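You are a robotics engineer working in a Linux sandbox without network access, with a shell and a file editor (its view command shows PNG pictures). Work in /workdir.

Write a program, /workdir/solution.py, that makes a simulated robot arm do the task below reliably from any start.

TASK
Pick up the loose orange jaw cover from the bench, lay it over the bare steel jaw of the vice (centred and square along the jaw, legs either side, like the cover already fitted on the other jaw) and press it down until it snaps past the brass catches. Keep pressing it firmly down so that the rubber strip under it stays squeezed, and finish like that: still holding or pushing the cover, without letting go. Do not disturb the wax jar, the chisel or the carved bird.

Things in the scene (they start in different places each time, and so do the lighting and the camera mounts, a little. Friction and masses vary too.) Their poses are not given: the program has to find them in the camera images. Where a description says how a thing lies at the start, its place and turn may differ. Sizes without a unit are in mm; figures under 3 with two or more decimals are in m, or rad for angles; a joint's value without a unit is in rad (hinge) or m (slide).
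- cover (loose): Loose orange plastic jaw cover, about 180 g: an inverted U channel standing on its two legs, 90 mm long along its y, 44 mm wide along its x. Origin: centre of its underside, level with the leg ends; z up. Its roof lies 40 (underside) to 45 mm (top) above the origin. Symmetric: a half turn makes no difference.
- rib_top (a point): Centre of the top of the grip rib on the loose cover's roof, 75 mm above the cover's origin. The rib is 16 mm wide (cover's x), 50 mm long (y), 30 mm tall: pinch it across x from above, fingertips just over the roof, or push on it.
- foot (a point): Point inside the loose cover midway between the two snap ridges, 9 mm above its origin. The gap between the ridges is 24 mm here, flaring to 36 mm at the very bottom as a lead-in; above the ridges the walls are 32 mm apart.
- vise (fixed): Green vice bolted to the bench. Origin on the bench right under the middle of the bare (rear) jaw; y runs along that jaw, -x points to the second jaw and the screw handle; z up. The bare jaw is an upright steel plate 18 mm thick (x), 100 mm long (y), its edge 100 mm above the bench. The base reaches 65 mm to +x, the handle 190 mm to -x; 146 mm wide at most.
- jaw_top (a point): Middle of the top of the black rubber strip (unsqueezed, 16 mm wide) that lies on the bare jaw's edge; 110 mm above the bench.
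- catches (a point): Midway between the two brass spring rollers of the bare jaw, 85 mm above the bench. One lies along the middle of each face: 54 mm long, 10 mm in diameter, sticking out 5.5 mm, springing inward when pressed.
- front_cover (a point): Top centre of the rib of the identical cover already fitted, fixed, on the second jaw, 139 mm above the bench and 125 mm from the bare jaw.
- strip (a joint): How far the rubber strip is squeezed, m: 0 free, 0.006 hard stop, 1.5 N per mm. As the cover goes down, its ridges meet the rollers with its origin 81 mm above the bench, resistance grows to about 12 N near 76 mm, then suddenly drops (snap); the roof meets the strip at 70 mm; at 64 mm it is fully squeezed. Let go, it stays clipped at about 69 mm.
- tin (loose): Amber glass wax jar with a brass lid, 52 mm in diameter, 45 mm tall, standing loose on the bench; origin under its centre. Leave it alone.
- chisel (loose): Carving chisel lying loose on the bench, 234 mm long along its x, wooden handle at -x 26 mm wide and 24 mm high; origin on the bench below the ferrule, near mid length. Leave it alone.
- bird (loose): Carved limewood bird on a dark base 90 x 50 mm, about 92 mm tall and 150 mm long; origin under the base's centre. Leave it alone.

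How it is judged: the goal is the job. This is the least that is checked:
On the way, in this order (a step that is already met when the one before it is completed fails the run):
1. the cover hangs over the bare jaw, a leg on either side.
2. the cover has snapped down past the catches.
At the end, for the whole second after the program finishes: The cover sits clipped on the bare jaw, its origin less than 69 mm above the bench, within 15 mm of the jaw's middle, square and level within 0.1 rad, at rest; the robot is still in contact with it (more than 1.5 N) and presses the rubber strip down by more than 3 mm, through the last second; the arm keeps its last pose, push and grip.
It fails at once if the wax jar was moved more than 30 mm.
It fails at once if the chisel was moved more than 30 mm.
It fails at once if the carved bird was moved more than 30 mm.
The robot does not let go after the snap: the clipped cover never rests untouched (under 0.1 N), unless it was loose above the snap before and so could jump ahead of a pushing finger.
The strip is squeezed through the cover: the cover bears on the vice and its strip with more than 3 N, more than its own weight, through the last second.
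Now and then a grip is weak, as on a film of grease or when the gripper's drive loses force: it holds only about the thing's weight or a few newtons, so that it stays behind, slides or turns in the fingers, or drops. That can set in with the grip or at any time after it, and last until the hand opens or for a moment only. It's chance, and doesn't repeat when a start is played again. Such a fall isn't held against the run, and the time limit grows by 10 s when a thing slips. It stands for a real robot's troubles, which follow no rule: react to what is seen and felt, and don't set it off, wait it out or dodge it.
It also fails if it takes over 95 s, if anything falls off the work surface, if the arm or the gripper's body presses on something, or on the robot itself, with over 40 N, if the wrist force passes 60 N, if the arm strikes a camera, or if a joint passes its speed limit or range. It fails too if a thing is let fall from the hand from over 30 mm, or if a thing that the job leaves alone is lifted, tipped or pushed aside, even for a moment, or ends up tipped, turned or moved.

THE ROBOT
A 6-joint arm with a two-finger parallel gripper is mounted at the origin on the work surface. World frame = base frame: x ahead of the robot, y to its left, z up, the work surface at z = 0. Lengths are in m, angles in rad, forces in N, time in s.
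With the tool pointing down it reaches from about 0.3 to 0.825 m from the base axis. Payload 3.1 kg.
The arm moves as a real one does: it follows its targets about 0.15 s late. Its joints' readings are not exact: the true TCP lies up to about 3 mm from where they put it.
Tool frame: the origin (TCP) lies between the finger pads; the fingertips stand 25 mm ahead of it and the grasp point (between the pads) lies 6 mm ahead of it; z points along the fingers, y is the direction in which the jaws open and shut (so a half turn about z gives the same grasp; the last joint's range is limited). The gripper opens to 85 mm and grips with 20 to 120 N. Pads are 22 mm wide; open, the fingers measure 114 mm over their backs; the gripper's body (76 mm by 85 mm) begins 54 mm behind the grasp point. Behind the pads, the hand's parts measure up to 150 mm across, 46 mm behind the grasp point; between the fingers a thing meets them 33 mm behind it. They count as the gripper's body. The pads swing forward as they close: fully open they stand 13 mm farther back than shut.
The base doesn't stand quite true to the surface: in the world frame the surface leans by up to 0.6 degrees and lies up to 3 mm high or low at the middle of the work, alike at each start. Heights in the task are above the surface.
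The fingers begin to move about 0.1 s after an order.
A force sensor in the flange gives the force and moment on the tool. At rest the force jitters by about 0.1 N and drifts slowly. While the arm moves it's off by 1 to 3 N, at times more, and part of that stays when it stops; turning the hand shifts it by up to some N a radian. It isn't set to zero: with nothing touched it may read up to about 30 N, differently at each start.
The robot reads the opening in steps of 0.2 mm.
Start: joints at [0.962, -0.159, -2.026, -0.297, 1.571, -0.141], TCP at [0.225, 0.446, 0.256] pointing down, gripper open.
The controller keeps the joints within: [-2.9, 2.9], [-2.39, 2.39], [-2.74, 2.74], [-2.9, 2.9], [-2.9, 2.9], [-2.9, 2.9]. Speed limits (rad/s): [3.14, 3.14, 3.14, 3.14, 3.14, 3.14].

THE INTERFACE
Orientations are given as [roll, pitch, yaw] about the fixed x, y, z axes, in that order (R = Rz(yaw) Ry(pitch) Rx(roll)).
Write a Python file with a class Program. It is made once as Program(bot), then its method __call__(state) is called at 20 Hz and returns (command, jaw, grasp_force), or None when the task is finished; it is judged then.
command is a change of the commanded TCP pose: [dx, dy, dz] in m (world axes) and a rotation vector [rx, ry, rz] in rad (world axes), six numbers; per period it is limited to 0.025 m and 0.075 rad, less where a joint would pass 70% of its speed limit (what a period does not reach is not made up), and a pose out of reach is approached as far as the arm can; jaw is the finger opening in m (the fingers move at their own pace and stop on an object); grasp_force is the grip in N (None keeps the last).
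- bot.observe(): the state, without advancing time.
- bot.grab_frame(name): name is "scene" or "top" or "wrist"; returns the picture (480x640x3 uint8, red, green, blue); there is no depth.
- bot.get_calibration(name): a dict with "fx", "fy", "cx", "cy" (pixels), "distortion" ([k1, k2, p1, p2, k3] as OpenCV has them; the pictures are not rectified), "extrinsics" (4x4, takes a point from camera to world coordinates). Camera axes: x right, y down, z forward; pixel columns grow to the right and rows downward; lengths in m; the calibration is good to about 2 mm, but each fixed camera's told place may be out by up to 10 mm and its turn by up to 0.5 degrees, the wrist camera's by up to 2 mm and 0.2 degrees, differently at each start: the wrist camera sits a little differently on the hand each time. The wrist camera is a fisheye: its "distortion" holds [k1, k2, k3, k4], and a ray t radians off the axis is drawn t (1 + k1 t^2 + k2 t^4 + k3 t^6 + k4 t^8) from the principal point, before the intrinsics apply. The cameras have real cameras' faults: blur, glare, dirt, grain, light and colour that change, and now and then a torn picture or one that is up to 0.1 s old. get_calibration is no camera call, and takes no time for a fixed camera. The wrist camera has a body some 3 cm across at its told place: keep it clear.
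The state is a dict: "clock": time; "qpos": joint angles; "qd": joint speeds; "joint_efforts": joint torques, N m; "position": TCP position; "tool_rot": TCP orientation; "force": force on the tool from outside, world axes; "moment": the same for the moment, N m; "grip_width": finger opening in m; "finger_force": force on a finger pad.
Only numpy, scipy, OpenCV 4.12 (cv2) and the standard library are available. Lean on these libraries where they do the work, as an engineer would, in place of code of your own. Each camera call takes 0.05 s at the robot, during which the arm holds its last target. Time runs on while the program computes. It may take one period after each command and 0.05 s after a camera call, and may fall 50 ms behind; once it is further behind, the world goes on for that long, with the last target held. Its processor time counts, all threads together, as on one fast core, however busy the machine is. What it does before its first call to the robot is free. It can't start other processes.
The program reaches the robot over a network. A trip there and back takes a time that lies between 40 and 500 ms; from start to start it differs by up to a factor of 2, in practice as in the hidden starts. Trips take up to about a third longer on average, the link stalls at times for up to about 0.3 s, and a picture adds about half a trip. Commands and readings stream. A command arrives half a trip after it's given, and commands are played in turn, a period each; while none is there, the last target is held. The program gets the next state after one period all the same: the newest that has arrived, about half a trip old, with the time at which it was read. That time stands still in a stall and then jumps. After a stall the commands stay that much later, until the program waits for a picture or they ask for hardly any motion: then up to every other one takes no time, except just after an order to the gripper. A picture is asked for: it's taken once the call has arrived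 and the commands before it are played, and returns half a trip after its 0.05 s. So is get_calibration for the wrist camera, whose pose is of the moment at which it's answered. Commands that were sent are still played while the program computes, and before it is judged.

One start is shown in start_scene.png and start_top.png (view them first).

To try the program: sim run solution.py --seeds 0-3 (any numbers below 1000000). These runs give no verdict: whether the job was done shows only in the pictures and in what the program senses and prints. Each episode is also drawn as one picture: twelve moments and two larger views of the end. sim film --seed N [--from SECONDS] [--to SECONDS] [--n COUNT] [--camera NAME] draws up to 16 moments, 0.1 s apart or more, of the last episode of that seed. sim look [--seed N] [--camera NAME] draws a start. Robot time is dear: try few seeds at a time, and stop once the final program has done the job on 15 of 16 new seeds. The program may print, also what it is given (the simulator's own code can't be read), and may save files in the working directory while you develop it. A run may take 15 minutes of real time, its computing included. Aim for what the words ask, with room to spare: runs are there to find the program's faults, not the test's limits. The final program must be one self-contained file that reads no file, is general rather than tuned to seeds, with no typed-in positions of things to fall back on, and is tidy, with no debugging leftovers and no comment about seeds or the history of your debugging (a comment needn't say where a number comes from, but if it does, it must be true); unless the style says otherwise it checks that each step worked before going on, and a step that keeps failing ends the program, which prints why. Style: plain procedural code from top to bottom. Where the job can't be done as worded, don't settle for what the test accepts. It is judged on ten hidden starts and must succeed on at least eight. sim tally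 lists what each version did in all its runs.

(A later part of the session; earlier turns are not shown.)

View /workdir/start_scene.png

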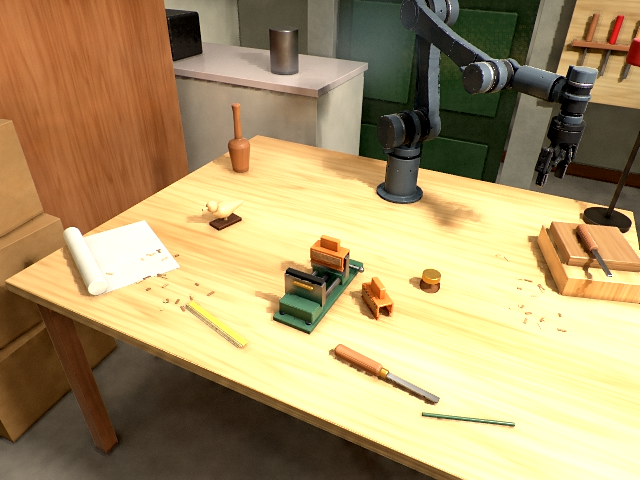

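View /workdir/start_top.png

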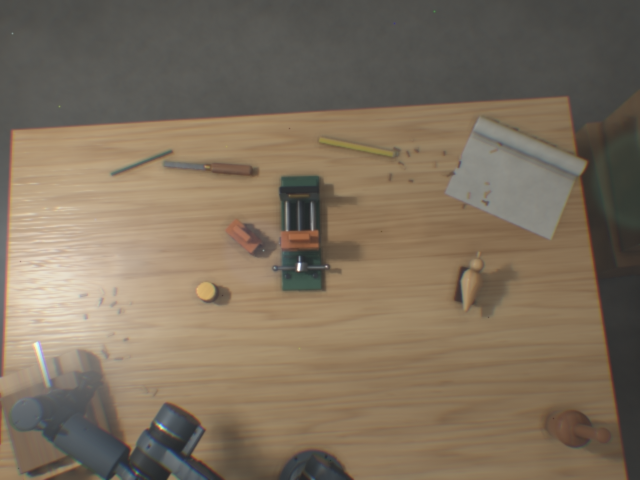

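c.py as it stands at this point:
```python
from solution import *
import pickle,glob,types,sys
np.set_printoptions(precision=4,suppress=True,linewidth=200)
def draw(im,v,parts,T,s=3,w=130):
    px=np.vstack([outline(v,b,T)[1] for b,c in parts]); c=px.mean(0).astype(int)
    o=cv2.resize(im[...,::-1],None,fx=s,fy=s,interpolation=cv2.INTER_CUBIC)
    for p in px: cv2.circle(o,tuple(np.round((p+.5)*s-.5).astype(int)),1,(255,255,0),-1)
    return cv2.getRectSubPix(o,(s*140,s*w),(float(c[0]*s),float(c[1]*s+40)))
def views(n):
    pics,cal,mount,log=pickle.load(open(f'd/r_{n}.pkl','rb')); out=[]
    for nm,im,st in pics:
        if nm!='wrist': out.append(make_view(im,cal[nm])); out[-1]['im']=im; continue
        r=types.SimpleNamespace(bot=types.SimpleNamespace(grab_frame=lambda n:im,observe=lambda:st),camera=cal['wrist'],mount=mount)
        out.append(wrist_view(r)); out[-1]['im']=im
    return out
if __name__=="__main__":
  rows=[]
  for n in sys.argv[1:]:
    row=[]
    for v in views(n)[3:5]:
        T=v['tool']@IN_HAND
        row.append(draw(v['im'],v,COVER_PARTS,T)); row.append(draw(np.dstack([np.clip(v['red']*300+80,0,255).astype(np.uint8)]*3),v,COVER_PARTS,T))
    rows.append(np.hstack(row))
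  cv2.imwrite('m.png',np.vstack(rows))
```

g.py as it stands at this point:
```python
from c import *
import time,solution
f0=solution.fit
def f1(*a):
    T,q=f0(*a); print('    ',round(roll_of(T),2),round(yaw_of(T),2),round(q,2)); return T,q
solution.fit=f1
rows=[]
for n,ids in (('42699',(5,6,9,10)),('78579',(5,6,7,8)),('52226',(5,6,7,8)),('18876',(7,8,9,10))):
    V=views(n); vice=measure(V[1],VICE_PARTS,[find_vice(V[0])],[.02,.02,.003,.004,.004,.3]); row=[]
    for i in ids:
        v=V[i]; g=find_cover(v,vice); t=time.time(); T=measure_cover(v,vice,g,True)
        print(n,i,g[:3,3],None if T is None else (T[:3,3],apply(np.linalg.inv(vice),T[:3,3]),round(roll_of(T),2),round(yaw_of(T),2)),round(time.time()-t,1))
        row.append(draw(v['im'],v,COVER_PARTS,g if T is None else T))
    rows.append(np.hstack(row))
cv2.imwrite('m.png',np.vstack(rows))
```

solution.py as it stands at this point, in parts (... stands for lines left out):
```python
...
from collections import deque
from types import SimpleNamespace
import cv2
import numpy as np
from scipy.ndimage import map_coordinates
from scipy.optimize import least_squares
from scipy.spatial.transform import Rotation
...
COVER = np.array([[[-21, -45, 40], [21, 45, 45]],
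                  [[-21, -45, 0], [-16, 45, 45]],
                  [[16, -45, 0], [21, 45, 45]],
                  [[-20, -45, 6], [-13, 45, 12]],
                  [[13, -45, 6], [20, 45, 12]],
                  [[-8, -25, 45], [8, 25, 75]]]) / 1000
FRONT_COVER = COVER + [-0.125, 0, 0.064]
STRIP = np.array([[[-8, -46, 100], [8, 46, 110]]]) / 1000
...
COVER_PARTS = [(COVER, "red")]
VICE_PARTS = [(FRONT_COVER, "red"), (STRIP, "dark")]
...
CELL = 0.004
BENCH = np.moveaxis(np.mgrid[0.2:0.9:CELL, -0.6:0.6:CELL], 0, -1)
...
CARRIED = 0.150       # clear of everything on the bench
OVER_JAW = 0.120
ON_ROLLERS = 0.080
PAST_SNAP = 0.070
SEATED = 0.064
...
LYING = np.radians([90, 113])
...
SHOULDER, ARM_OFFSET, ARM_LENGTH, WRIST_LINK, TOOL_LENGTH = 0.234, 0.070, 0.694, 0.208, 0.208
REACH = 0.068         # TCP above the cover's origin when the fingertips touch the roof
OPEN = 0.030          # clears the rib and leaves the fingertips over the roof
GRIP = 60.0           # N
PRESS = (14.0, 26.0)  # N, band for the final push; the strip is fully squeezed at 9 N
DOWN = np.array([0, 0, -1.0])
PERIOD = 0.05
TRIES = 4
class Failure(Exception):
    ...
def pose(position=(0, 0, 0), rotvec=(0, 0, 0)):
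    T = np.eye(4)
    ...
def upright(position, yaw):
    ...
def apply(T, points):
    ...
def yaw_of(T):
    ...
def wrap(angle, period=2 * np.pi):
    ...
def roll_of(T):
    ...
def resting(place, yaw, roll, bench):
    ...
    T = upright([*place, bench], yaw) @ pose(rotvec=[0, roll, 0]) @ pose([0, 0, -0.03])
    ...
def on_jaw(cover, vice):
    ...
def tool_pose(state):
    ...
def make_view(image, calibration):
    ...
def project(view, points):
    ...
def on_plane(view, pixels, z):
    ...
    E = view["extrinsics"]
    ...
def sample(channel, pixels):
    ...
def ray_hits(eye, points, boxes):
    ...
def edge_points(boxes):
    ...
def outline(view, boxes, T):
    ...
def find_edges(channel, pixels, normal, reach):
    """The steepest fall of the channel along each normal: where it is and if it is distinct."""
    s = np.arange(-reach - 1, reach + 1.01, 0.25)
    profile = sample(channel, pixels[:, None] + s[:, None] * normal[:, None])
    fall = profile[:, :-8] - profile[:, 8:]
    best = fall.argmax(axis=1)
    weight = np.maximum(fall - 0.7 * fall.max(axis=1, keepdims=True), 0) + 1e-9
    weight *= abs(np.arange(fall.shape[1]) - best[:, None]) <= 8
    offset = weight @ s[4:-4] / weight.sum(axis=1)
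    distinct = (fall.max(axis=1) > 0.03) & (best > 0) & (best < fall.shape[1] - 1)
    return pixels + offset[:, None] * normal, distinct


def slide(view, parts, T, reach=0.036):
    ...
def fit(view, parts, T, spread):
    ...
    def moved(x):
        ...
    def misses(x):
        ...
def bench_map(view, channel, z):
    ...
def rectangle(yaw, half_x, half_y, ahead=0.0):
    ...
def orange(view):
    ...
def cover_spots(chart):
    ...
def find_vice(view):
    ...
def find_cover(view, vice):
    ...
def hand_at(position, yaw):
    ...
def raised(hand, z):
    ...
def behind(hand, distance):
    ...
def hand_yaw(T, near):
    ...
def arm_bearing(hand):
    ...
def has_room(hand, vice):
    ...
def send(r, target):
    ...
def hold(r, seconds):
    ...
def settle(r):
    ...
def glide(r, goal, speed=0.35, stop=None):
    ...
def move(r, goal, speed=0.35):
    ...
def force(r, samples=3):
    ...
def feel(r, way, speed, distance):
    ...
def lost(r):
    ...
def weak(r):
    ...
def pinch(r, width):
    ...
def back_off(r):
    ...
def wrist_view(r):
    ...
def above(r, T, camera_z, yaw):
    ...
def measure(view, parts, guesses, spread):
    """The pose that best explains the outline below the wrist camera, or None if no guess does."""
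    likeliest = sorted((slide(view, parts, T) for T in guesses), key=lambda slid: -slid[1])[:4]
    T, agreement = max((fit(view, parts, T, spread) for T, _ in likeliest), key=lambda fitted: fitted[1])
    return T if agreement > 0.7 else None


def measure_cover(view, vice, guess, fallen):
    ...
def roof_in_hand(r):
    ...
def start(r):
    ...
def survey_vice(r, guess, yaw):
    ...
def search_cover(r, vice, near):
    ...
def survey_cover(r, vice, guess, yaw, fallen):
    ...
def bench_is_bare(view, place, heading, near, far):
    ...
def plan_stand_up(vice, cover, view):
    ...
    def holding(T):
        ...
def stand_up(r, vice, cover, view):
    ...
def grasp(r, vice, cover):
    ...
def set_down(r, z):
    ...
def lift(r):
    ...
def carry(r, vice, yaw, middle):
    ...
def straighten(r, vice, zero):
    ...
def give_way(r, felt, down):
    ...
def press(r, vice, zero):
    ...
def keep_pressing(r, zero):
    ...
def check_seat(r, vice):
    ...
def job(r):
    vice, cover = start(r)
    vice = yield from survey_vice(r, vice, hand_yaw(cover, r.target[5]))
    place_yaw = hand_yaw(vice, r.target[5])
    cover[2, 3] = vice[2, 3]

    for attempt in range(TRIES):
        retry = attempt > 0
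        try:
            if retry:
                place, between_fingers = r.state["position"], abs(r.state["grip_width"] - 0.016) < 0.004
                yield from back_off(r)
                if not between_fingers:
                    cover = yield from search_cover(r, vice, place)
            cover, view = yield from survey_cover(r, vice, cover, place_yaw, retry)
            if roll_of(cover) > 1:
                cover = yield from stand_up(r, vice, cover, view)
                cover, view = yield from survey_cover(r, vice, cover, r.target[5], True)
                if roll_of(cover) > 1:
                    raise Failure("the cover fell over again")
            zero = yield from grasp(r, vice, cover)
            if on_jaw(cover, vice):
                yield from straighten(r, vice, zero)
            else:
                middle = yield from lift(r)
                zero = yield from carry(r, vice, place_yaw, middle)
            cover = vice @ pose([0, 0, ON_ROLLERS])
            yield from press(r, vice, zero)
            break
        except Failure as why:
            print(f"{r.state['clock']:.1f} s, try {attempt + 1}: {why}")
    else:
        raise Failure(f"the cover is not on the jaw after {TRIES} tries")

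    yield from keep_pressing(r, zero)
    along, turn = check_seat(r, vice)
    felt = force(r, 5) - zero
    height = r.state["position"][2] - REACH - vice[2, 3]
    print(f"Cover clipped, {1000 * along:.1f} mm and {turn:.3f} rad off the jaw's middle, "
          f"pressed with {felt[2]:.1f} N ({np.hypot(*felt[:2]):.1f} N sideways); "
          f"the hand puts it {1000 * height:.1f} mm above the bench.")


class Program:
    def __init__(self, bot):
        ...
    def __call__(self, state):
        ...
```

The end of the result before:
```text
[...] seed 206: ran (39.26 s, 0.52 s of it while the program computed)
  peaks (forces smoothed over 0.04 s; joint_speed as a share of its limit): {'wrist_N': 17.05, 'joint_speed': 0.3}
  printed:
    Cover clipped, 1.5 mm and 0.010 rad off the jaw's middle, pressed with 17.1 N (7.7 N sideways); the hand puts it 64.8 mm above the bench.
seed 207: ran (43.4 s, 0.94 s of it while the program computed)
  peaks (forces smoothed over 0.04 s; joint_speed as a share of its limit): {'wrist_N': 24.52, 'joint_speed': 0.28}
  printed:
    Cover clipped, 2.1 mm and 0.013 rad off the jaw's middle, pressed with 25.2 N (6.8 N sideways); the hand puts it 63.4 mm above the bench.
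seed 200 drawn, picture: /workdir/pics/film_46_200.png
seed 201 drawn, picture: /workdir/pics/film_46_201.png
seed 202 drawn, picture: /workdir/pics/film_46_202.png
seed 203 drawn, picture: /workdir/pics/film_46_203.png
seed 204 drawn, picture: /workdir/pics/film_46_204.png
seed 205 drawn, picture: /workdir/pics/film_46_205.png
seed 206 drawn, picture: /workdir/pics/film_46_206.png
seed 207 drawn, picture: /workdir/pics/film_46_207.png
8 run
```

```bash
cd /workdir; sim run solution.py --seeds 208-215 | grep -v drawn
```

View /workdir/pics/film_46_202.png

```text
seed 208: ran (41.38 s, 0.69 s of it while the program computed)
  peaks (forces smoothed over 0.04 s; joint_speed as a share of its limit): {'wrist_N': 23.1, 'joint_speed': 0.28}
  printed:
    Cover clipped, 0.5 mm and 0.013 rad off the jaw's middle, pressed with 24.1 N (6.7 N sideways); the hand puts it 64.1 mm above the bench.
seed 209: ran (38.41 s, 1.07 s of it while the program computed)
  peaks (forces smoothed over 0.04 s; joint_speed as a share of its limit): {'wrist_N': 21.37, 'joint_speed': 0.28}
  printed:
    Cover clipped, -0.6 mm and 0.014 rad off the jaw's middle, pressed with 22.0 N (6.8 N sideways); the hand puts it 65.7 mm above the bench.
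seed 210: ran (39.18 s, 0.65 s of it while the program computed)
  peaks (forces smoothed over 0.04 s; joint_speed as a share of its limit): {'wrist_N': 21.08, 'joint_speed': 0.64}
  printed:
    Cover clipped, 1.4 mm and 0.008 rad off the jaw's middle, pressed with 21.6 N (6.7 N sideways); the hand puts it 63.5 mm above the bench.
seed 211: ran (38.03 s, 0.58 s of it while the program computed)
  peaks (forces smoothed over 0.04 s; joint_speed as a share of its limit): {'wrist_N': 20.2, 'joint_speed': 0.31}
  printed:
    Cover clipped, 0.9 mm and 0.021 rad off the jaw's middle, pressed with 20.0 N (7.6 N sideways); the hand puts it 66.2 mm above the bench.
seed 212: ran (38.87 s, 0.76 s of it while the program computed)
  peaks (forces smoothed over 0.04 s; joint_speed as a share of its limit): {'wrist_N': 22.75, 'joint_speed': 0.32}
  printed:
    Cover clipped, 1.0 mm and 0.024 rad off the jaw's middle, pressed with 23.7 N (6.9 N sideways); the hand puts it 66.4 mm above the bench.
seed 213: ran (45.36 s, 5.52 s of it while the program computed)
  peaks (forces smoothed over 0.04 s; joint_speed as a share of its limit): {'wrist_N': 11.28, 'joint_speed': 0.3}
  printed:
    17.4 s, try 1: the grip on the rib is not firm
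    23.9 s, try 2: the cover is not seen in a pose that the hand can take it from
    33.9 s, try 3: the cover is not seen in a pose that the hand can take it from
    42.8 s, try 4: the cover is not seen in a pose that the hand can take it from
    Stopped: the cover is not on the jaw after 4 tries
seed 214: ran (41.05 s, 0.59 s of it while the program computed)
  peaks (forces smoothed over 0.04 s; joint_speed as a share of its limit): {'wrist_N': 21.78, 'joint_speed': 0.26}
  printed:
    Cover clipped, 3.9 mm and 0.014 rad off the jaw's middle, pressed with 23.6 N (7.3 N sideways); the hand puts it 65.4 mm above the bench.
seed 215: ran (37.07 s, 0.53 s of it while the program computed)
  peaks (forces smoothed over 0.04 s; joint_speed as a share of its limit): {'wrist_N': 19.76, 'joint_speed': 0.35}
  printed:
    Cover clipped, 1.8 mm and 0.017 rad off the jaw's middle, pressed with 20.0 N (7.8 N sideways); the hand puts it 66.9 mm above the bench.
8 run
```

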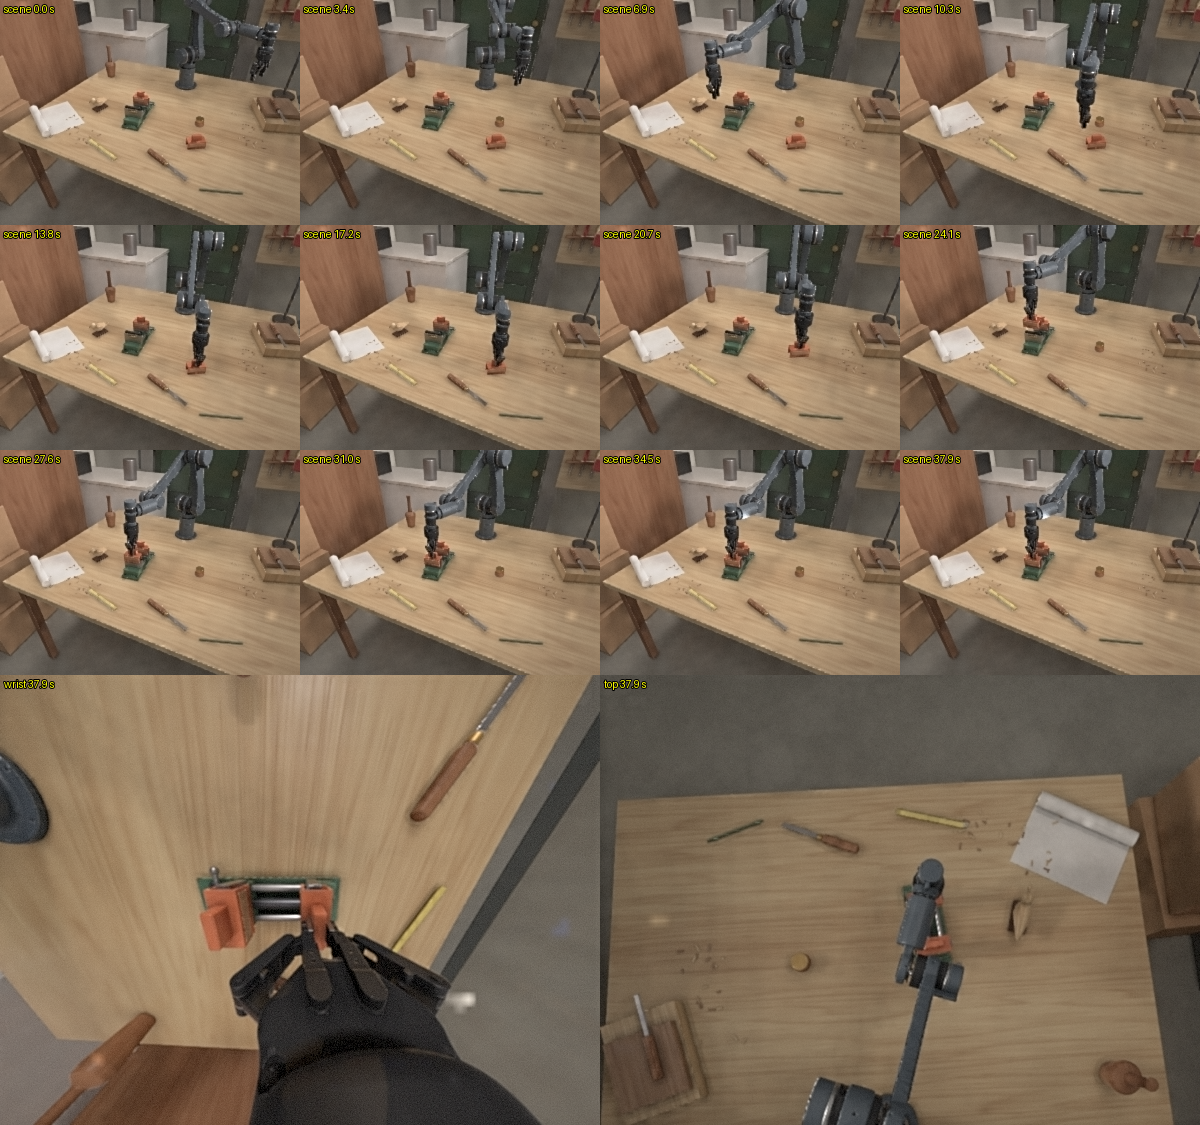

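```bash
cd /workdir; ls -t pics/*213*; sim film --seed 213 --from 15.5 --to 21.5 --n 16 --camera wrist; cp $(ls -t pics/film*213*|head -1) m0.png; cp $(ls -t pics/part*213*|head -1) m.png
```

View /workdir/m0.png

View /workdir/m.png

```text
pics/film_54_213.png
picture: /workdir/pics/part_2_213.png
```

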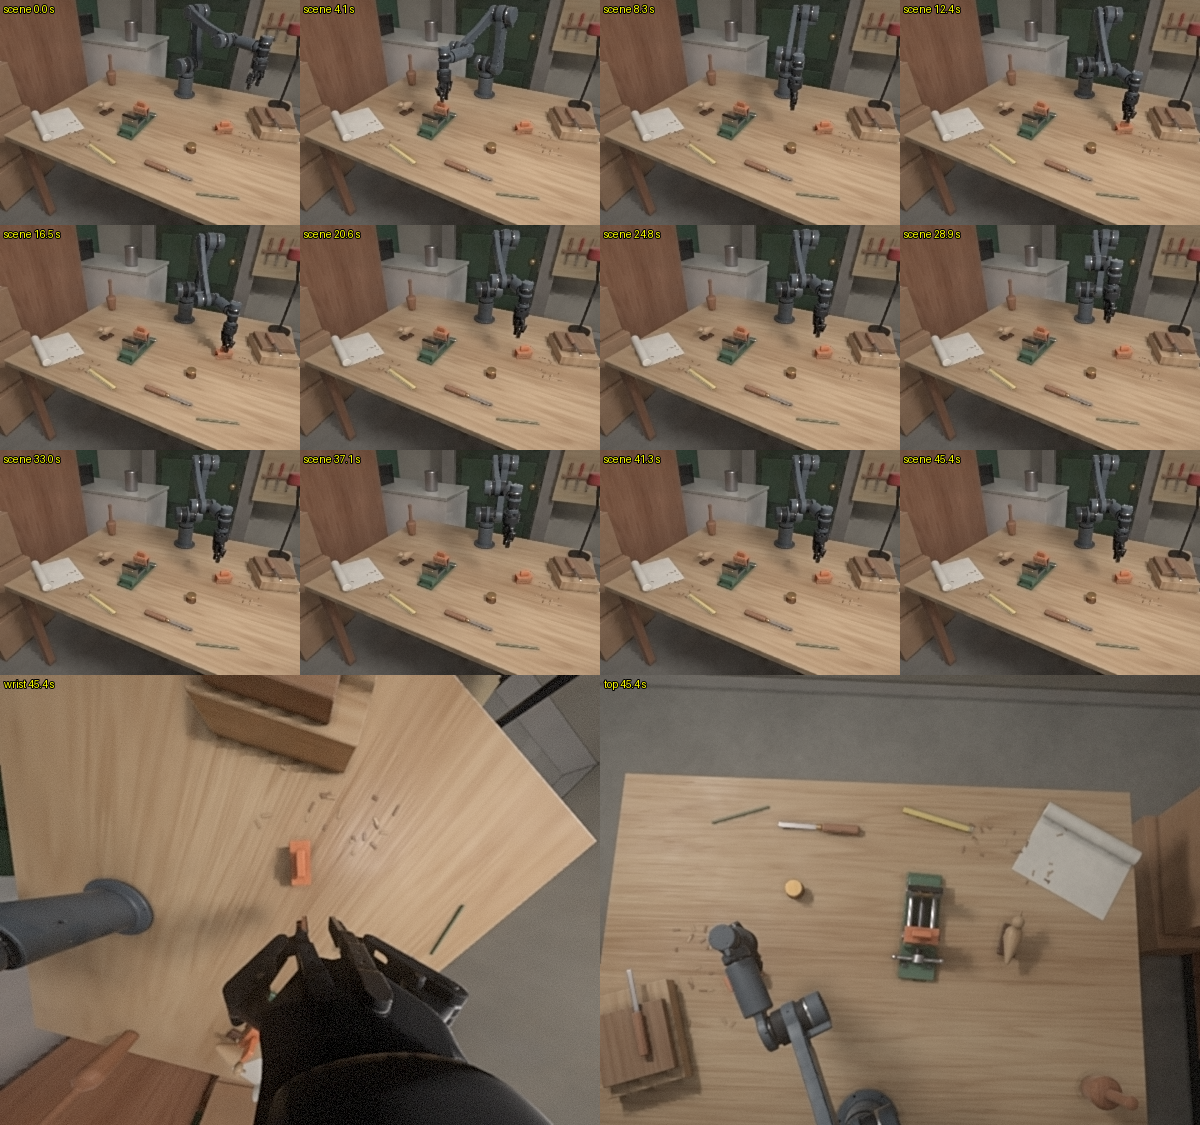

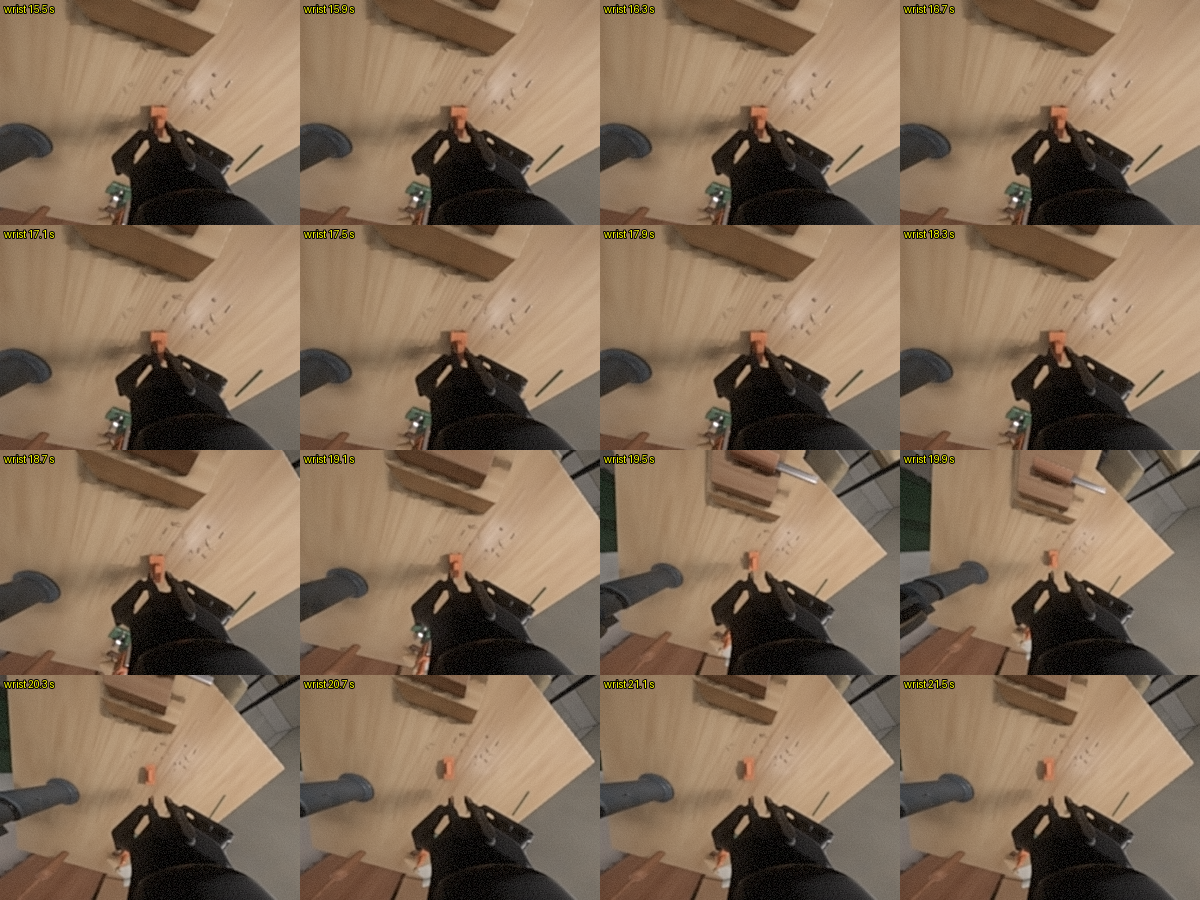

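```bash
cd /workdir; cat > drop.py <<'E'
_grasp=grasp
def grasp(r,vice,cover):
    yield from move(r,raised(r.target,r.target[2]+.001)); wrist_view(r)
    yield from move(r,above(r,cover,.30,r.target[5])); wrist_view(r)
    r.n=getattr(r,'n',0)+1
    if r.n==2: raise KeyError
    raise Failure('x')
E
cat solution.py wrap.py drop.py > dev.py; sim run dev.py --seeds 213 | grep -v "^ *File\|\^\^"
```

```text
seed 213: ran (38.55 s, 4.46 s of it while the program computed)
  peaks (forces smoothed over 0.04 s; joint_speed as a share of its limit): {'wrist_N': 2.41, 'joint_speed': 0.3}
  printed:
     fit 2 [ 0.6098 -0.1318 -0.0006] d [ 0.0002 -0.0004 -0.0006] [ 0.     -0.0008  0.0108] q 0.87
     fit 1 [ 0.3685  0.3515 -0.0005] d [0.0007 0.0001 0.    ] [-0.0001  0.      0.0589] q 0.74
    13.4 s, try 1: x
     fit 1 [ 0.3696  0.3517 -0.0005] d [0.0009 0.0003 0.    ] [0.     0.     0.0304] q 0.68
     fit 1 [0.3886 0.3627 0.0205] d [-0.0001  0.0001  0.0005] [-0.0038 -0.0001 -0.    ] q 0.51
     fit 1 [0.3563 0.3437 0.0363] d [-0.0008 -0.0007  0.002 ] [-0.0244  0.0001 -0.0103] q 0.34
     fit 1 [0.3524 0.341  0.0205] d [-0.     -0.0026  0.0024] [-0.0326 -0.      0.    ] q 0.43
     fit 1 [ 0.3695  0.3518 -0.0005] d [ 0.0012 -0.0009  0.    ] [-0.      0.      0.0216] q 0.69
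     fit 1 [0.3885 0.3628 0.0205] d [-0.     -0.0013 -0.0013] [ 0.0007 -0.0001  0.    ] q 0.51
     fit 1 [0.3557 0.344  0.0363] d [ 0.0002  0.     -0.0004] [-0.0153 -0.     -0.0064] q 0.35
     fit 1 [0.3518 0.341  0.0205] d [-0.      0.0005  0.0012] [-0.024 -0.     0.   ] q 0.47
    22.6 s, try 2: the cover is not seen in a pose that the hand can take it from
     fit 1 [ 0.3696  0.3517 -0.0005] d [0.0009 0.0003 0.    ] [0.     0.     0.0297] q 0.68
     fit 1 [0.3563 0.3434 0.0363] d [-0.0008 -0.0009  0.0019] [-0.0318  0.     -0.0135] q 0.35
     fit 1 [0.3887 0.3628 0.0205] d [-0.0001  0.0001  0.0004] [-0.0038 -0.0001 -0.    ] q 0.51
     fit 1 [0.3427 0.3521 0.0204] d [ 0.     -0.0014 -0.0012] [-0.0364  0.      0.    ] q 0.36
     fit 1 [ 0.3695  0.3519 -0.0005] d [ 0.0012 -0.0009  0.    ] [-0.      0.      0.0229] q 0.71
     fit 1 [0.3884 0.3629 0.0205] d [-0.     -0.0014 -0.0013] [ 0.0005 -0.0001  0.    ] q 0.51
     fit 1 [0.3558 0.3441 0.0363] d [ 0.0001  0.     -0.0002] [-0.0115 -0.     -0.0049] q 0.36
     fit 1 [0.3518 0.341  0.0205] d [-0.      0.0005  0.0012] [-0.0254 -0.      0.    ] q 0.47
    Traceback (most recent call last):
    KeyError
    
    log 10945
seed 213 drawn, picture: /workdir/pics/film_55_213.png
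1 run
```

```bash
cd /workdir; cat > g.py <<'E'
from c import *
V=views('10945'); vice=measure(V[1],VICE_PARTS,[find_vice(V[0])],[.02,.02,.003,.004,.004,.3]); row=[];row2=[]
for v in V[2:6]:
    g=find_cover(v,vice); T,q=fit(v,COVER_PARTS,slide(v,COVER_PARTS,g)[0],[.02,.02,.0005,.004,.004,.3])
    row.append(draw(v['im'],v,COVER_PARTS,T)); row2.append(draw(np.dstack([np.clip(v['red']*500+80,0,255).astype(np.uint8)]*3),v,COVER_PARTS,T))
    p,px,nn=outline(v,COVER,T); e,ok=find_edges(v['red'],px,nn,3); d=((e-px)*nn).sum(1)
    print(q,[(round(ok[nn@a>.8].mean(),2),round(np.median(d[nn@a>.8]),1),(nn@a>.8).sum()) for a in ([1,0],[-1,0],[0,1],[0,-1])])
cv2.imwrite('m.png',np.vstack([np.hstack(row),np.hstack(row2)]))
E
python3 g.py
```

View /workdir/m.png

```text
0.7388535031847133 [(np.float64(0.62), np.float64(-0.3), np.int64(61)), (np.float64(0.81), np.float64(-0.2), np.int64(64)), (np.float64(1.0), np.float64(0.4), np.int64(16)), (np.float64(0.88), np.float64(0.5), np.int64(16))]
0.7388535031847133 [(np.float64(0.66), np.float64(-0.3), np.int64(61)), (np.float64(0.81), np.float64(-0.1), np.int64(64)), (np.float64(1.0), np.float64(0.3), np.int64(16)), (np.float64(0.81), np.float64(0.6), np.int64(16))]
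0.775 [(np.float64(0.59), np.float64(0.5), np.int64(64)), (np.float64(0.97), np.float64(0.5), np.int64(64)), (np.float64(1.0), np.float64(0.7), np.int64(16)), (np.float64(1.0), np.float64(0.7), np.int64(16))]
0.7061068702290076 [(np.float64(0.59), np.float64(0.5), np.int64(152)), (np.float64(0.91), np.float64(0.5), np.int64(64)), (np.float64(1.0), np.float64(0.9), np.int64(30)), (np.float64(1.0), np.float64(1.3), np.int64(16))]
```

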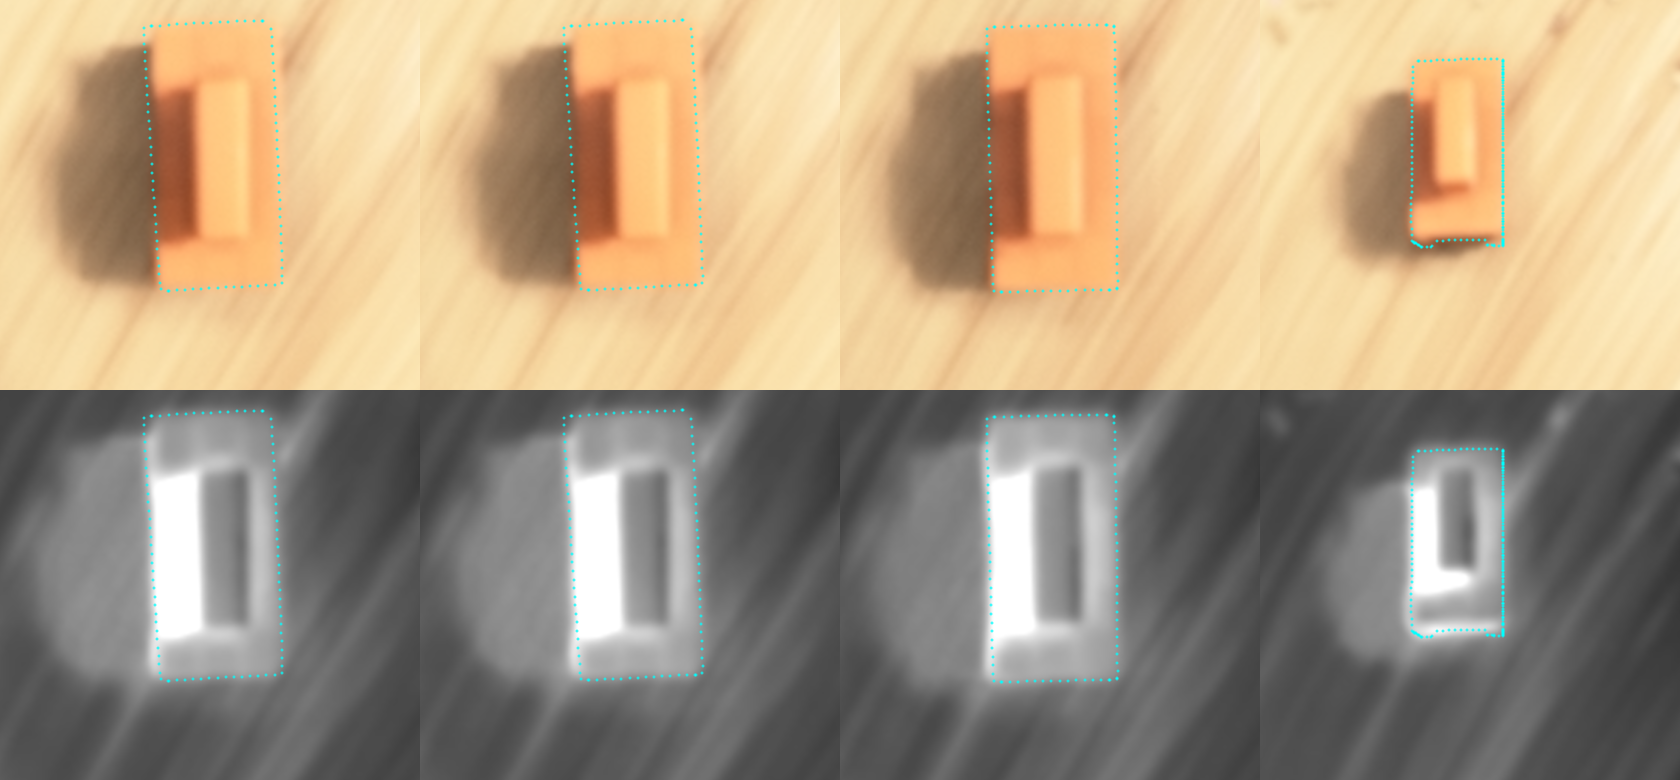

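```bash
cd /workdir; cp solution.py old.py; python3 - <<'E'
s=open('solution.py').read()
a="    distinct = (fall.max(axis=1) > 0.03) & (best > 0) & (best < fall.shape[1] - 1)\n"
assert a in s
s=s.replace(a,"""    # Glare and overexposure flatten all contrast, so an edge is held against the others.
    steepest = fall.max(axis=1)
    distinct = (steepest > np.clip(0.25 * np.median(steepest), 0.01, 0.03)) & (best > 0) & (best < fall.shape[1] - 1)
""").replace("""    distinct = (steepest > np.clip(0.25 * np.median(steepest), 0.01, 0.03)) & (best > 0) & (best < fall.shape[1] - 1)
""","""    least = np.clip(0.25 * np.median(steepest), 0.01, 0.03)
    distinct = (steepest > least) & (best > 0) & (best < fall.shape[1] - 1)
""").replace("agreement > 0.7 else","agreement > 0.65 else")
open('solution.py','w').write(s)
E
cat > g.py <<'E'
from c import *
import solution,old
def run(M,n):
    Q=[]; f0=M.fit
    def f1(*a):
        T,q=f0(*a); Q.append((round(float(q),2),round(float(roll_of(T)),1))); return T,q
    M.fit=f1; V=views(n); o=[]
    vice=M.measure(V[1],VICE_PARTS,[find_vice(V[0])],[.02,.02,.003,.004,.004,.3]); o.append(Q[0][0])
    for i in ([2,3,4,5] if n=='10945' else [2,6] if n=='52226' else [2]):
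        g=find_cover(V[i],vice); Q.clear(); M.measure_cover(V[i],vice,g,True); o.append(sorted(Q)[::-1][:2])
    M.fit=f0; return o
for f in sorted(glob.glob('d/r_*')):
    n=f[4:9]; print(n,run(old,n),'\n     ',run(solution,n))
E
python3 g.py
```

```text
03786 [0.93, [(0.99, 0.0), (0.58, 1.6)]] 
      [0.93, [(0.99, 0.0), (0.58, 1.6)]]
06022 [0.95, [(0.98, -0.0), (0.59, 1.6)]] 
      [0.95, [(0.99, -0.0), (0.64, 1.6)]]
10945 [0.87, [(0.74, 0.0), (0.48, 1.6)], [(0.74, 0.0), (0.51, 1.6)], [(0.78, 0.0), (0.61, 1.6)], [(0.71, 0.0), (0.6, 1.6)]] 
      [0.87, [(0.82, 0.0), (0.62, 1.6)], [(0.82, 0.0), (0.57, 1.6)], [(0.82, 0.0), (0.64, 1.6)], [(0.79, 0.0), (0.74, 1.6)]]
18876 [0.91, [(0.99, -0.0), (0.72, 1.6)]] 
      [0.92, [(0.99, -0.0), (0.72, 1.6)]]
21767 [0.98, [(1.0, -0.0), (0.71, 1.6)]] 
      [0.98, [(1.0, -0.0), (0.71, 1.6)]]
33473 [0.98, [(0.96, -0.0), (0.66, 1.6)]] 
      [0.98, [(0.96, -0.0), (0.66, 1.6)]]
40531 [0.93, [(0.99, 0.0), (0.6, 1.6)]] 
      [0.93, [(0.99, 0.0), (0.62, 1.6)]]
42699 [0.95, [(0.95, 0.0), (0.66, 1.6)]] 
      [0.96, [(0.97, 0.0), (0.72, 1.6)]]
52226 [0.96, [(0.98, 0.0), (0.66, 1.6)], [(0.61, 1.6), (0.47, -0.0)]] 
      [0.96, [(0.98, 0.0), (0.69, 1.6)], [(0.6, 1.6), (0.49, -0.0)]]
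65077 [0.97, [(0.96, -0.0), (0.66, 1.6)]] 
      [0.97, [(0.96, -0.0), (0.66, 1.6)]]
72058 [0.97, [(1.0, 0.0), (0.75, 1.6)]] 
      [0.97, [(1.0, 0.0), (0.75, 1.6)]]
77860 [0.87, [(0.94, 0.0), (0.67, 1.6)]] 
      [0.88, [(0.94, 0.0), (0.68, 1.6)]]
78579 [0.93, [(0.98, -0.0), (0.71, 1.6)]] 
      [0.96, [(0.98, -0.0), (0.71, 1.6)]]
80998 [0.98, [(0.98, -0.0), (0.7, 1.6)]] 
      [0.98, [(0.99, -0.0), (0.7, 1.6)]]
```

```bash
cd /workdir; python3 - <<'E'
s=open('solution.py').read()
i=s.index("        retry = attempt > 0"); j=s.index("            if roll_of(cover) > 1:\n                cover = yield")
s=s[:i]+'''        try:
            # After a failed try the cover may lie anywhere, unless its rib is still between the fingers.
            fallen = attempt > 0 and abs(r.state["grip_width"] - 0.016) > 0.004
            place = r.state["position"]
            if attempt > 0:
                yield from back_off(r)
            if fallen:
                cover = yield from search_cover(r, vice, place)
            cover, view = yield from survey_cover(r, vice, cover, place_yaw, fallen)
'''+s[j:]
open('solution.py','w').write(s)
E
sim run solution.py --seeds 300-307 | grep -v "drawn\|printed"
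```

```text
seed 300: ran (43.13 s, 0.81 s of it while the program computed)
  peaks (forces smoothed over 0.04 s; joint_speed as a share of its limit): {'wrist_N': 19.09, 'joint_speed': 0.3}
    Cover clipped, 1.0 mm and 0.020 rad off the jaw's middle, pressed with 21.3 N (6.7 N sideways); the hand puts it 64.6 mm above the bench.
seed 301: ran (37.74 s, 0.91 s of it while the program computed)
  peaks (forces smoothed over 0.04 s; joint_speed as a share of its limit): {'wrist_N': 23.43, 'joint_speed': 0.25}
    Cover clipped, -0.5 mm and 0.005 rad off the jaw's middle, pressed with 23.3 N (6.1 N sideways); the hand puts it 66.0 mm above the bench.
seed 302: ran (38.35 s, 0.5 s of it while the program computed)
  peaks (forces smoothed over 0.04 s; joint_speed as a share of its limit): {'wrist_N': 20.98, 'joint_speed': 0.3}
    Cover clipped, 3.0 mm and 0.012 rad off the jaw's middle, pressed with 21.9 N (7.1 N sideways); the hand puts it 63.5 mm above the bench.
seed 303: ran (43.47 s, 0.87 s of it while the program computed)
  peaks (forces smoothed over 0.04 s; joint_speed as a share of its limit): {'wrist_N': 22.05, 'joint_speed': 0.28}
    Cover clipped, 1.2 mm and 0.007 rad off the jaw's middle, pressed with 23.2 N (6.3 N sideways); the hand puts it 64.9 mm above the bench.
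seed 304: ran (38.6 s, 0.56 s of it while the program computed)
  peaks (forces smoothed over 0.04 s; joint_speed as a share of its limit): {'wrist_N': 23.61, 'joint_speed': 0.33}
    Cover clipped, -0.4 mm and 0.001 rad off the jaw's middle, pressed with 23.7 N (6.6 N sideways); the hand puts it 66.3 mm above the bench.
seed 305: ran (38.71 s, 0.95 s of it while the program computed)
  peaks (forces smoothed over 0.04 s; joint_speed as a share of its limit): {'wrist_N': 17.32, 'joint_speed': 0.27}
    Cover clipped, 0.8 mm and 0.013 rad off the jaw's middle, pressed with 16.9 N (7.6 N sideways); the hand puts it 65.4 mm above the bench.
seed 306: ran (43.24 s, 0.96 s of it while the program computed)
  peaks (forces smoothed over 0.04 s; joint_speed as a share of its limit): {'wrist_N': 23.75, 'joint_speed': 0.33}
    Cover clipped, 0.6 mm and 0.008 rad off the jaw's middle, pressed with 24.4 N (5.9 N sideways); the hand puts it 66.7 mm above the bench.
seed 307: ran (43.51 s, 0.84 s of it while the program computed)
  peaks (forces smoothed over 0.04 s; joint_speed as a share of its limit): {'wrist_N': 24.09, 'joint_speed': 0.33}
    Cover clipped, 0.9 mm and 0.007 rad off the jaw's middle, pressed with 24.7 N (6.1 N sideways); the hand puts it 65.8 mm above the bench.
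8 run
```

```bash
cd /workdir; sim run solution.py --seeds 308-315 | grep -v "drawn\|printed"; python3 - <<'E'
import cv2,glob,numpy as np,os
T=[]
for s in range(300,316):
    im=cv2.imread(max(glob.glob(f'pics/film_*_{s}.png'),key=os.path.getmtime))
    T.append(np.hstack([im[40:200,60:270],im[490:650,960:1170],im[820:980,180:440]]))
cv2.imwrite('m.png',np.vstack([np.hstack(T[i:i+2]) for i in range(0,16,2)]))
E
sim tally | tail -8
```

View /workdir/m.png

```text
seed 308: ran (37.78 s, 0.86 s of it while the program computed)
  peaks (forces smoothed over 0.04 s; joint_speed as a share of its limit): {'wrist_N': 21.94, 'joint_speed': 0.31}
    Cover clipped, 1.2 mm and 0.023 rad off the jaw's middle, pressed with 22.3 N (6.8 N sideways); the hand puts it 66.4 mm above the bench.
seed 309: ran (44.56 s, 0.82 s of it while the program computed)
  peaks (forces smoothed over 0.04 s; joint_speed as a share of its limit): {'wrist_N': 25.39, 'joint_speed': 0.3}
    Cover clipped, 1.6 mm and 0.021 rad off the jaw's middle, pressed with 20.9 N (1.0 N sideways); the hand puts it 65.8 mm above the bench.
seed 310: ran (43.97 s, 0.88 s of it while the program computed)
  peaks (forces smoothed over 0.04 s; joint_speed as a share of its limit): {'wrist_N': 24.61, 'joint_speed': 0.32}
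    Cover clipped, 1.0 mm and 0.016 rad off the jaw's middle, pressed with 23.3 N (3.5 N sideways); the hand puts it 64.6 mm above the bench.
seed 311: ran (41.68 s, 0.93 s of it while the program computed)
  peaks (forces smoothed over 0.04 s; joint_speed as a share of its limit): {'wrist_N': 24.5, 'joint_speed': 0.33}
    Cover clipped, 0.8 mm and 0.023 rad off the jaw's middle, pressed with 20.2 N (2.1 N sideways); the hand puts it 67.0 mm above the bench.
seed 312: ran (56.63 s, 0.87 s of it while the program computed)
  peaks (forces smoothed over 0.04 s; joint_speed as a share of its limit): {'wrist_N': 22.94, 'joint_speed': 0.43}
    19.5 s, try 1: the grip on the rib is not firm
    Cover clipped, 1.6 mm and 0.009 rad off the jaw's middle, pressed with 22.8 N (7.4 N sideways); the hand puts it 64.6 mm above the bench.
seed 313: ran (43.95 s, 1.12 s of it while the program computed)
  peaks (forces smoothed over 0.04 s; joint_speed as a share of its limit): {'wrist_N': 21.6, 'joint_speed': 0.28}
    Cover clipped, 1.9 mm and 0.015 rad off the jaw's middle, pressed with 21.9 N (7.4 N sideways); the hand puts it 63.1 mm above the bench.
seed 314: ran (37.56 s, 0.82 s of it while the program computed)
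  peaks (forces smoothed over 0.04 s; joint_speed as a share of its limit): {'wrist_N': 20.61, 'joint_speed': 0.42}
    Cover clipped, 2.3 mm and 0.011 rad off the jaw's middle, pressed with 22.2 N (6.6 N sideways); the hand puts it 65.5 mm above the bench.
seed 315: ran (38.23 s, 0.61 s of it while the program computed)
  peaks (forces smoothed over 0.04 s; joint_speed as a share of its limit): {'wrist_N': 17.42, 'joint_speed': 0.33}
    Cover clipped, 2.3 mm and 0.010 rad off the jaw's middle, pressed with 18.4 N (7.0 N sideways); the hand puts it 65.3 mm above the bench.
8 run
version 9, dev.py: 2 runs, on seeds 9,13; peak wrist force 28 N, highest fall 8 mm, largest shift of a thing to be left alone 0 mm
version 10, dev.py: 2 runs, on seeds 12-13; peak wrist force 22 N, highest fall 16 mm, largest shift of a thing to be left alone 0 mm
version 11, dev.py: 2 runs, on seeds 1,3; peak wrist force 3 N, highest fall 5 mm, largest shift of a thing to be left alone 0 mm
version 12, dev.py: 2 runs, on seeds 8,11; peak wrist force 5 N, highest fall 6 mm, largest shift of a thing to be left alone 0 mm
version 13, dev.py: 2 runs, on seeds 1,11; peak wrist force 24 N, highest fall 6 mm, largest shift of a thing to be left alone 0 mm
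version 14, solution.py: 16 runs, on seeds 200-215; peak wrist force 24 N, highest fall 0 mm, largest shift of a thing to be left alone 0 mm
version 15, dev.py: 1 runs, on seeds 213; peak wrist force 2 N, highest fall 0 mm, largest shift of a thing to be left alone 0 mm
version 16, solution.py as it stands: 16 runs, on seeds 300-315; peak wrist force 25 N, highest fall 0 mm, largest shift of a thing to be left alone 0 mm
```

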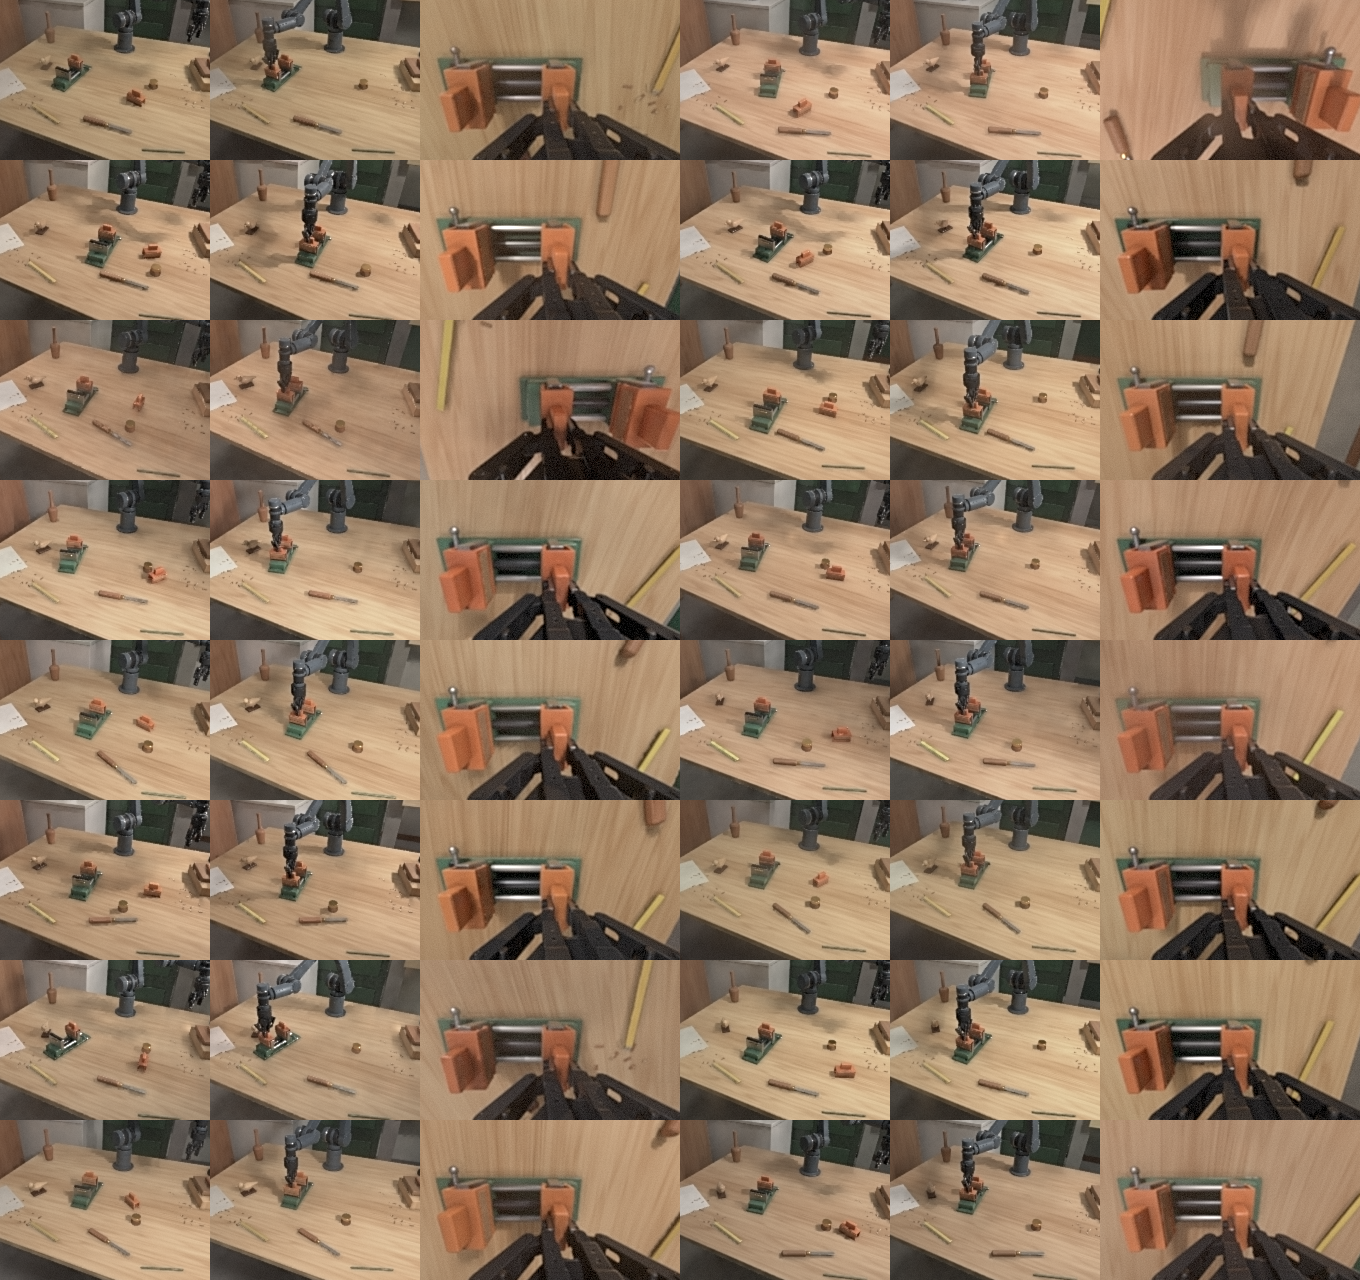

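```bash
cd /workdir && sim tally; ls -la; wc -l solution.py
```

```text
versions 1-4: 10 runs
version 5, dev.py: 8 runs, on seeds 6-13; peak wrist force 21 N, highest fall 0 mm, largest shift of a thing to be left alone 0 mm
version 6, dev.py: 4 runs, on seeds 7,9-11; peak wrist force 22 N, highest fall 113 mm, largest shift of a thing to be left alone 0 mm
version 7, dev.py: 3 runs, on seeds 7,10-11; peak wrist force 24 N, highest fall 102 mm, largest shift of a thing to be left alone 0 mm
version 8, dev.py: 3 runs, on seeds 9,12-13; peak wrist force 19 N, highest fall 19 mm, largest shift of a thing to be left alone 0 mm
version 9, dev.py: 2 runs, on seeds 9,13; peak wrist force 28 N, highest fall 8 mm, largest shift of a thing to be left alone 0 mm
version 10, dev.py: 2 runs, on seeds 12-13; peak wrist force 22 N, highest fall 16 mm, largest shift of a thing to be left alone 0 mm
version 11, dev.py: 2 runs, on seeds 1,3; peak wrist force 3 N, highest fall 5 mm, largest shift of a thing to be left alone 0 mm
version 12, dev.py: 2 runs, on seeds 8,11; peak wrist force 5 N, highest fall 6 mm, largest shift of a thing to be left alone 0 mm
version 13, dev.py: 2 runs, on seeds 1,11; peak wrist force 24 N, highest fall 6 mm, largest shift of a thing to be left alone 0 mm
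version 14, solution.py: 16 runs, on seeds 200-215; peak wrist force 24 N, highest fall 0 mm, largest shift of a thing to be left alone 0 mm
version 15, dev.py: 1 runs, on seeds 213; peak wrist force 2 N, highest fall 0 mm, largest shift of a thing to be left alone 0 mm
version 16, solution.py as it stands: 16 runs, on seeds 300-315; peak wrist force 25 N, highest fall 0 mm, largest shift of a thing to be left alone 0 mm
total 10500
drwxr-xr-x  4 agent agent    4096 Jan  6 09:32 .
drwxr-xr-x 23 root  root     4096 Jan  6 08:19 ..
-rw-r--r--  1 agent agent    1150 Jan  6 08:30 a.py
-rw-r--r--  1 agent agent     715 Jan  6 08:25 b.py
-rw-r--r--  1 agent agent    1212 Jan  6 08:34 c.py
-rw-r--r--  1 agent agent    9496 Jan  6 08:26 ctl.py
drwxr-xr-x  2 agent agent    4096 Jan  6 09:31 d
-rw-r--r--  1 agent agent   34803 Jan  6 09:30 dev.py
-rw-r--r--  1 agent agent     259 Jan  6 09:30 drop.py
-rw-r--r--  1 agent agent     593 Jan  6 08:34 e.py
-rw-r--r--  1 agent agent     337 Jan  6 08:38 f.py
-rw-r--r--  1 agent agent     948 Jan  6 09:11 fk.py
-rw-r--r--  1 agent agent     609 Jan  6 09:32 g.py
-rw-r--r--  1 agent agent     627 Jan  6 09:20 h.py
-rw-r--r--  1 agent agent     505 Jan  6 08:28 lg.py
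-rw-r--r--  1 agent agent   15870 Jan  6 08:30 lib.py
-rw-r--r--  1 agent agent 2992060 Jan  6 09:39 m.png
-rw-r--r--  1 agent agent 1689197 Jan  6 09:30 m0.png
-rw-r--r--  1 agent agent 2572833 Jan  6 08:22 m1.png
-rw-r--r--  1 agent agent 2589685 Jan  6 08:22 m2.png
-rw-r--r--  1 agent agent    1232 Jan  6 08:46 off.py
-rw-r--r--  1 agent agent   33456 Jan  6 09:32 old.py
drwxr-xr-x  2 agent agent    4096 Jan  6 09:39 pics
-rw-r--r--  1 agent agent     557 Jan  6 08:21 probe0.py
-rw-r--r--  1 agent agent    2916 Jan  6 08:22 probe1.py
-rw-r--r--  1 agent agent     384 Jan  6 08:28 sh.py
-rw-r--r--  1 agent agent   33711 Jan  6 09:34 solution.py
-rw-r--r--  1 agent agent  421238 Jan  1  1970 start_scene.png
-rw-r--r--  1 agent agent  247484 Jan  1  1970 start_top.png
-rw-r--r--  1 agent agent    6374 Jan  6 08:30 vis.py
-rw-r--r--  1 agent agent    1088 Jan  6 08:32 wrap.py
778 solution.py
```

```bash
cd /workdir && mkdir -p scratch && mv a.py b.py c.py ctl.py d dev.py drop.py e.py f.py fk.py g.py h.py lg.py lib.py m.png m0.png m1.png m2.png off.py old.py probe0.py probe1.py sh.py vis.py wrap.py scratch/ && ls && grep -nE '^(import|from) |open\(|imread|imwrite|seed' solution.py; sim tally | tail -1
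```

```text
pics
scratch
solution.py
start_scene.png
start_top.png
7:from collections import deque
8:from types import SimpleNamespace
10:import cv2
11:import numpy as np
12:from scipy.ndimage import map_coordinates
13:from scipy.optimize import least_squares
14:from scipy.spatial.transform import Rotation
version 16, solution.py as it stands: 16 runs, on seeds 300-315; peak wrist force 25 N, highest fall 0 mm, largest shift of a thing to be left alone 0 mm
```

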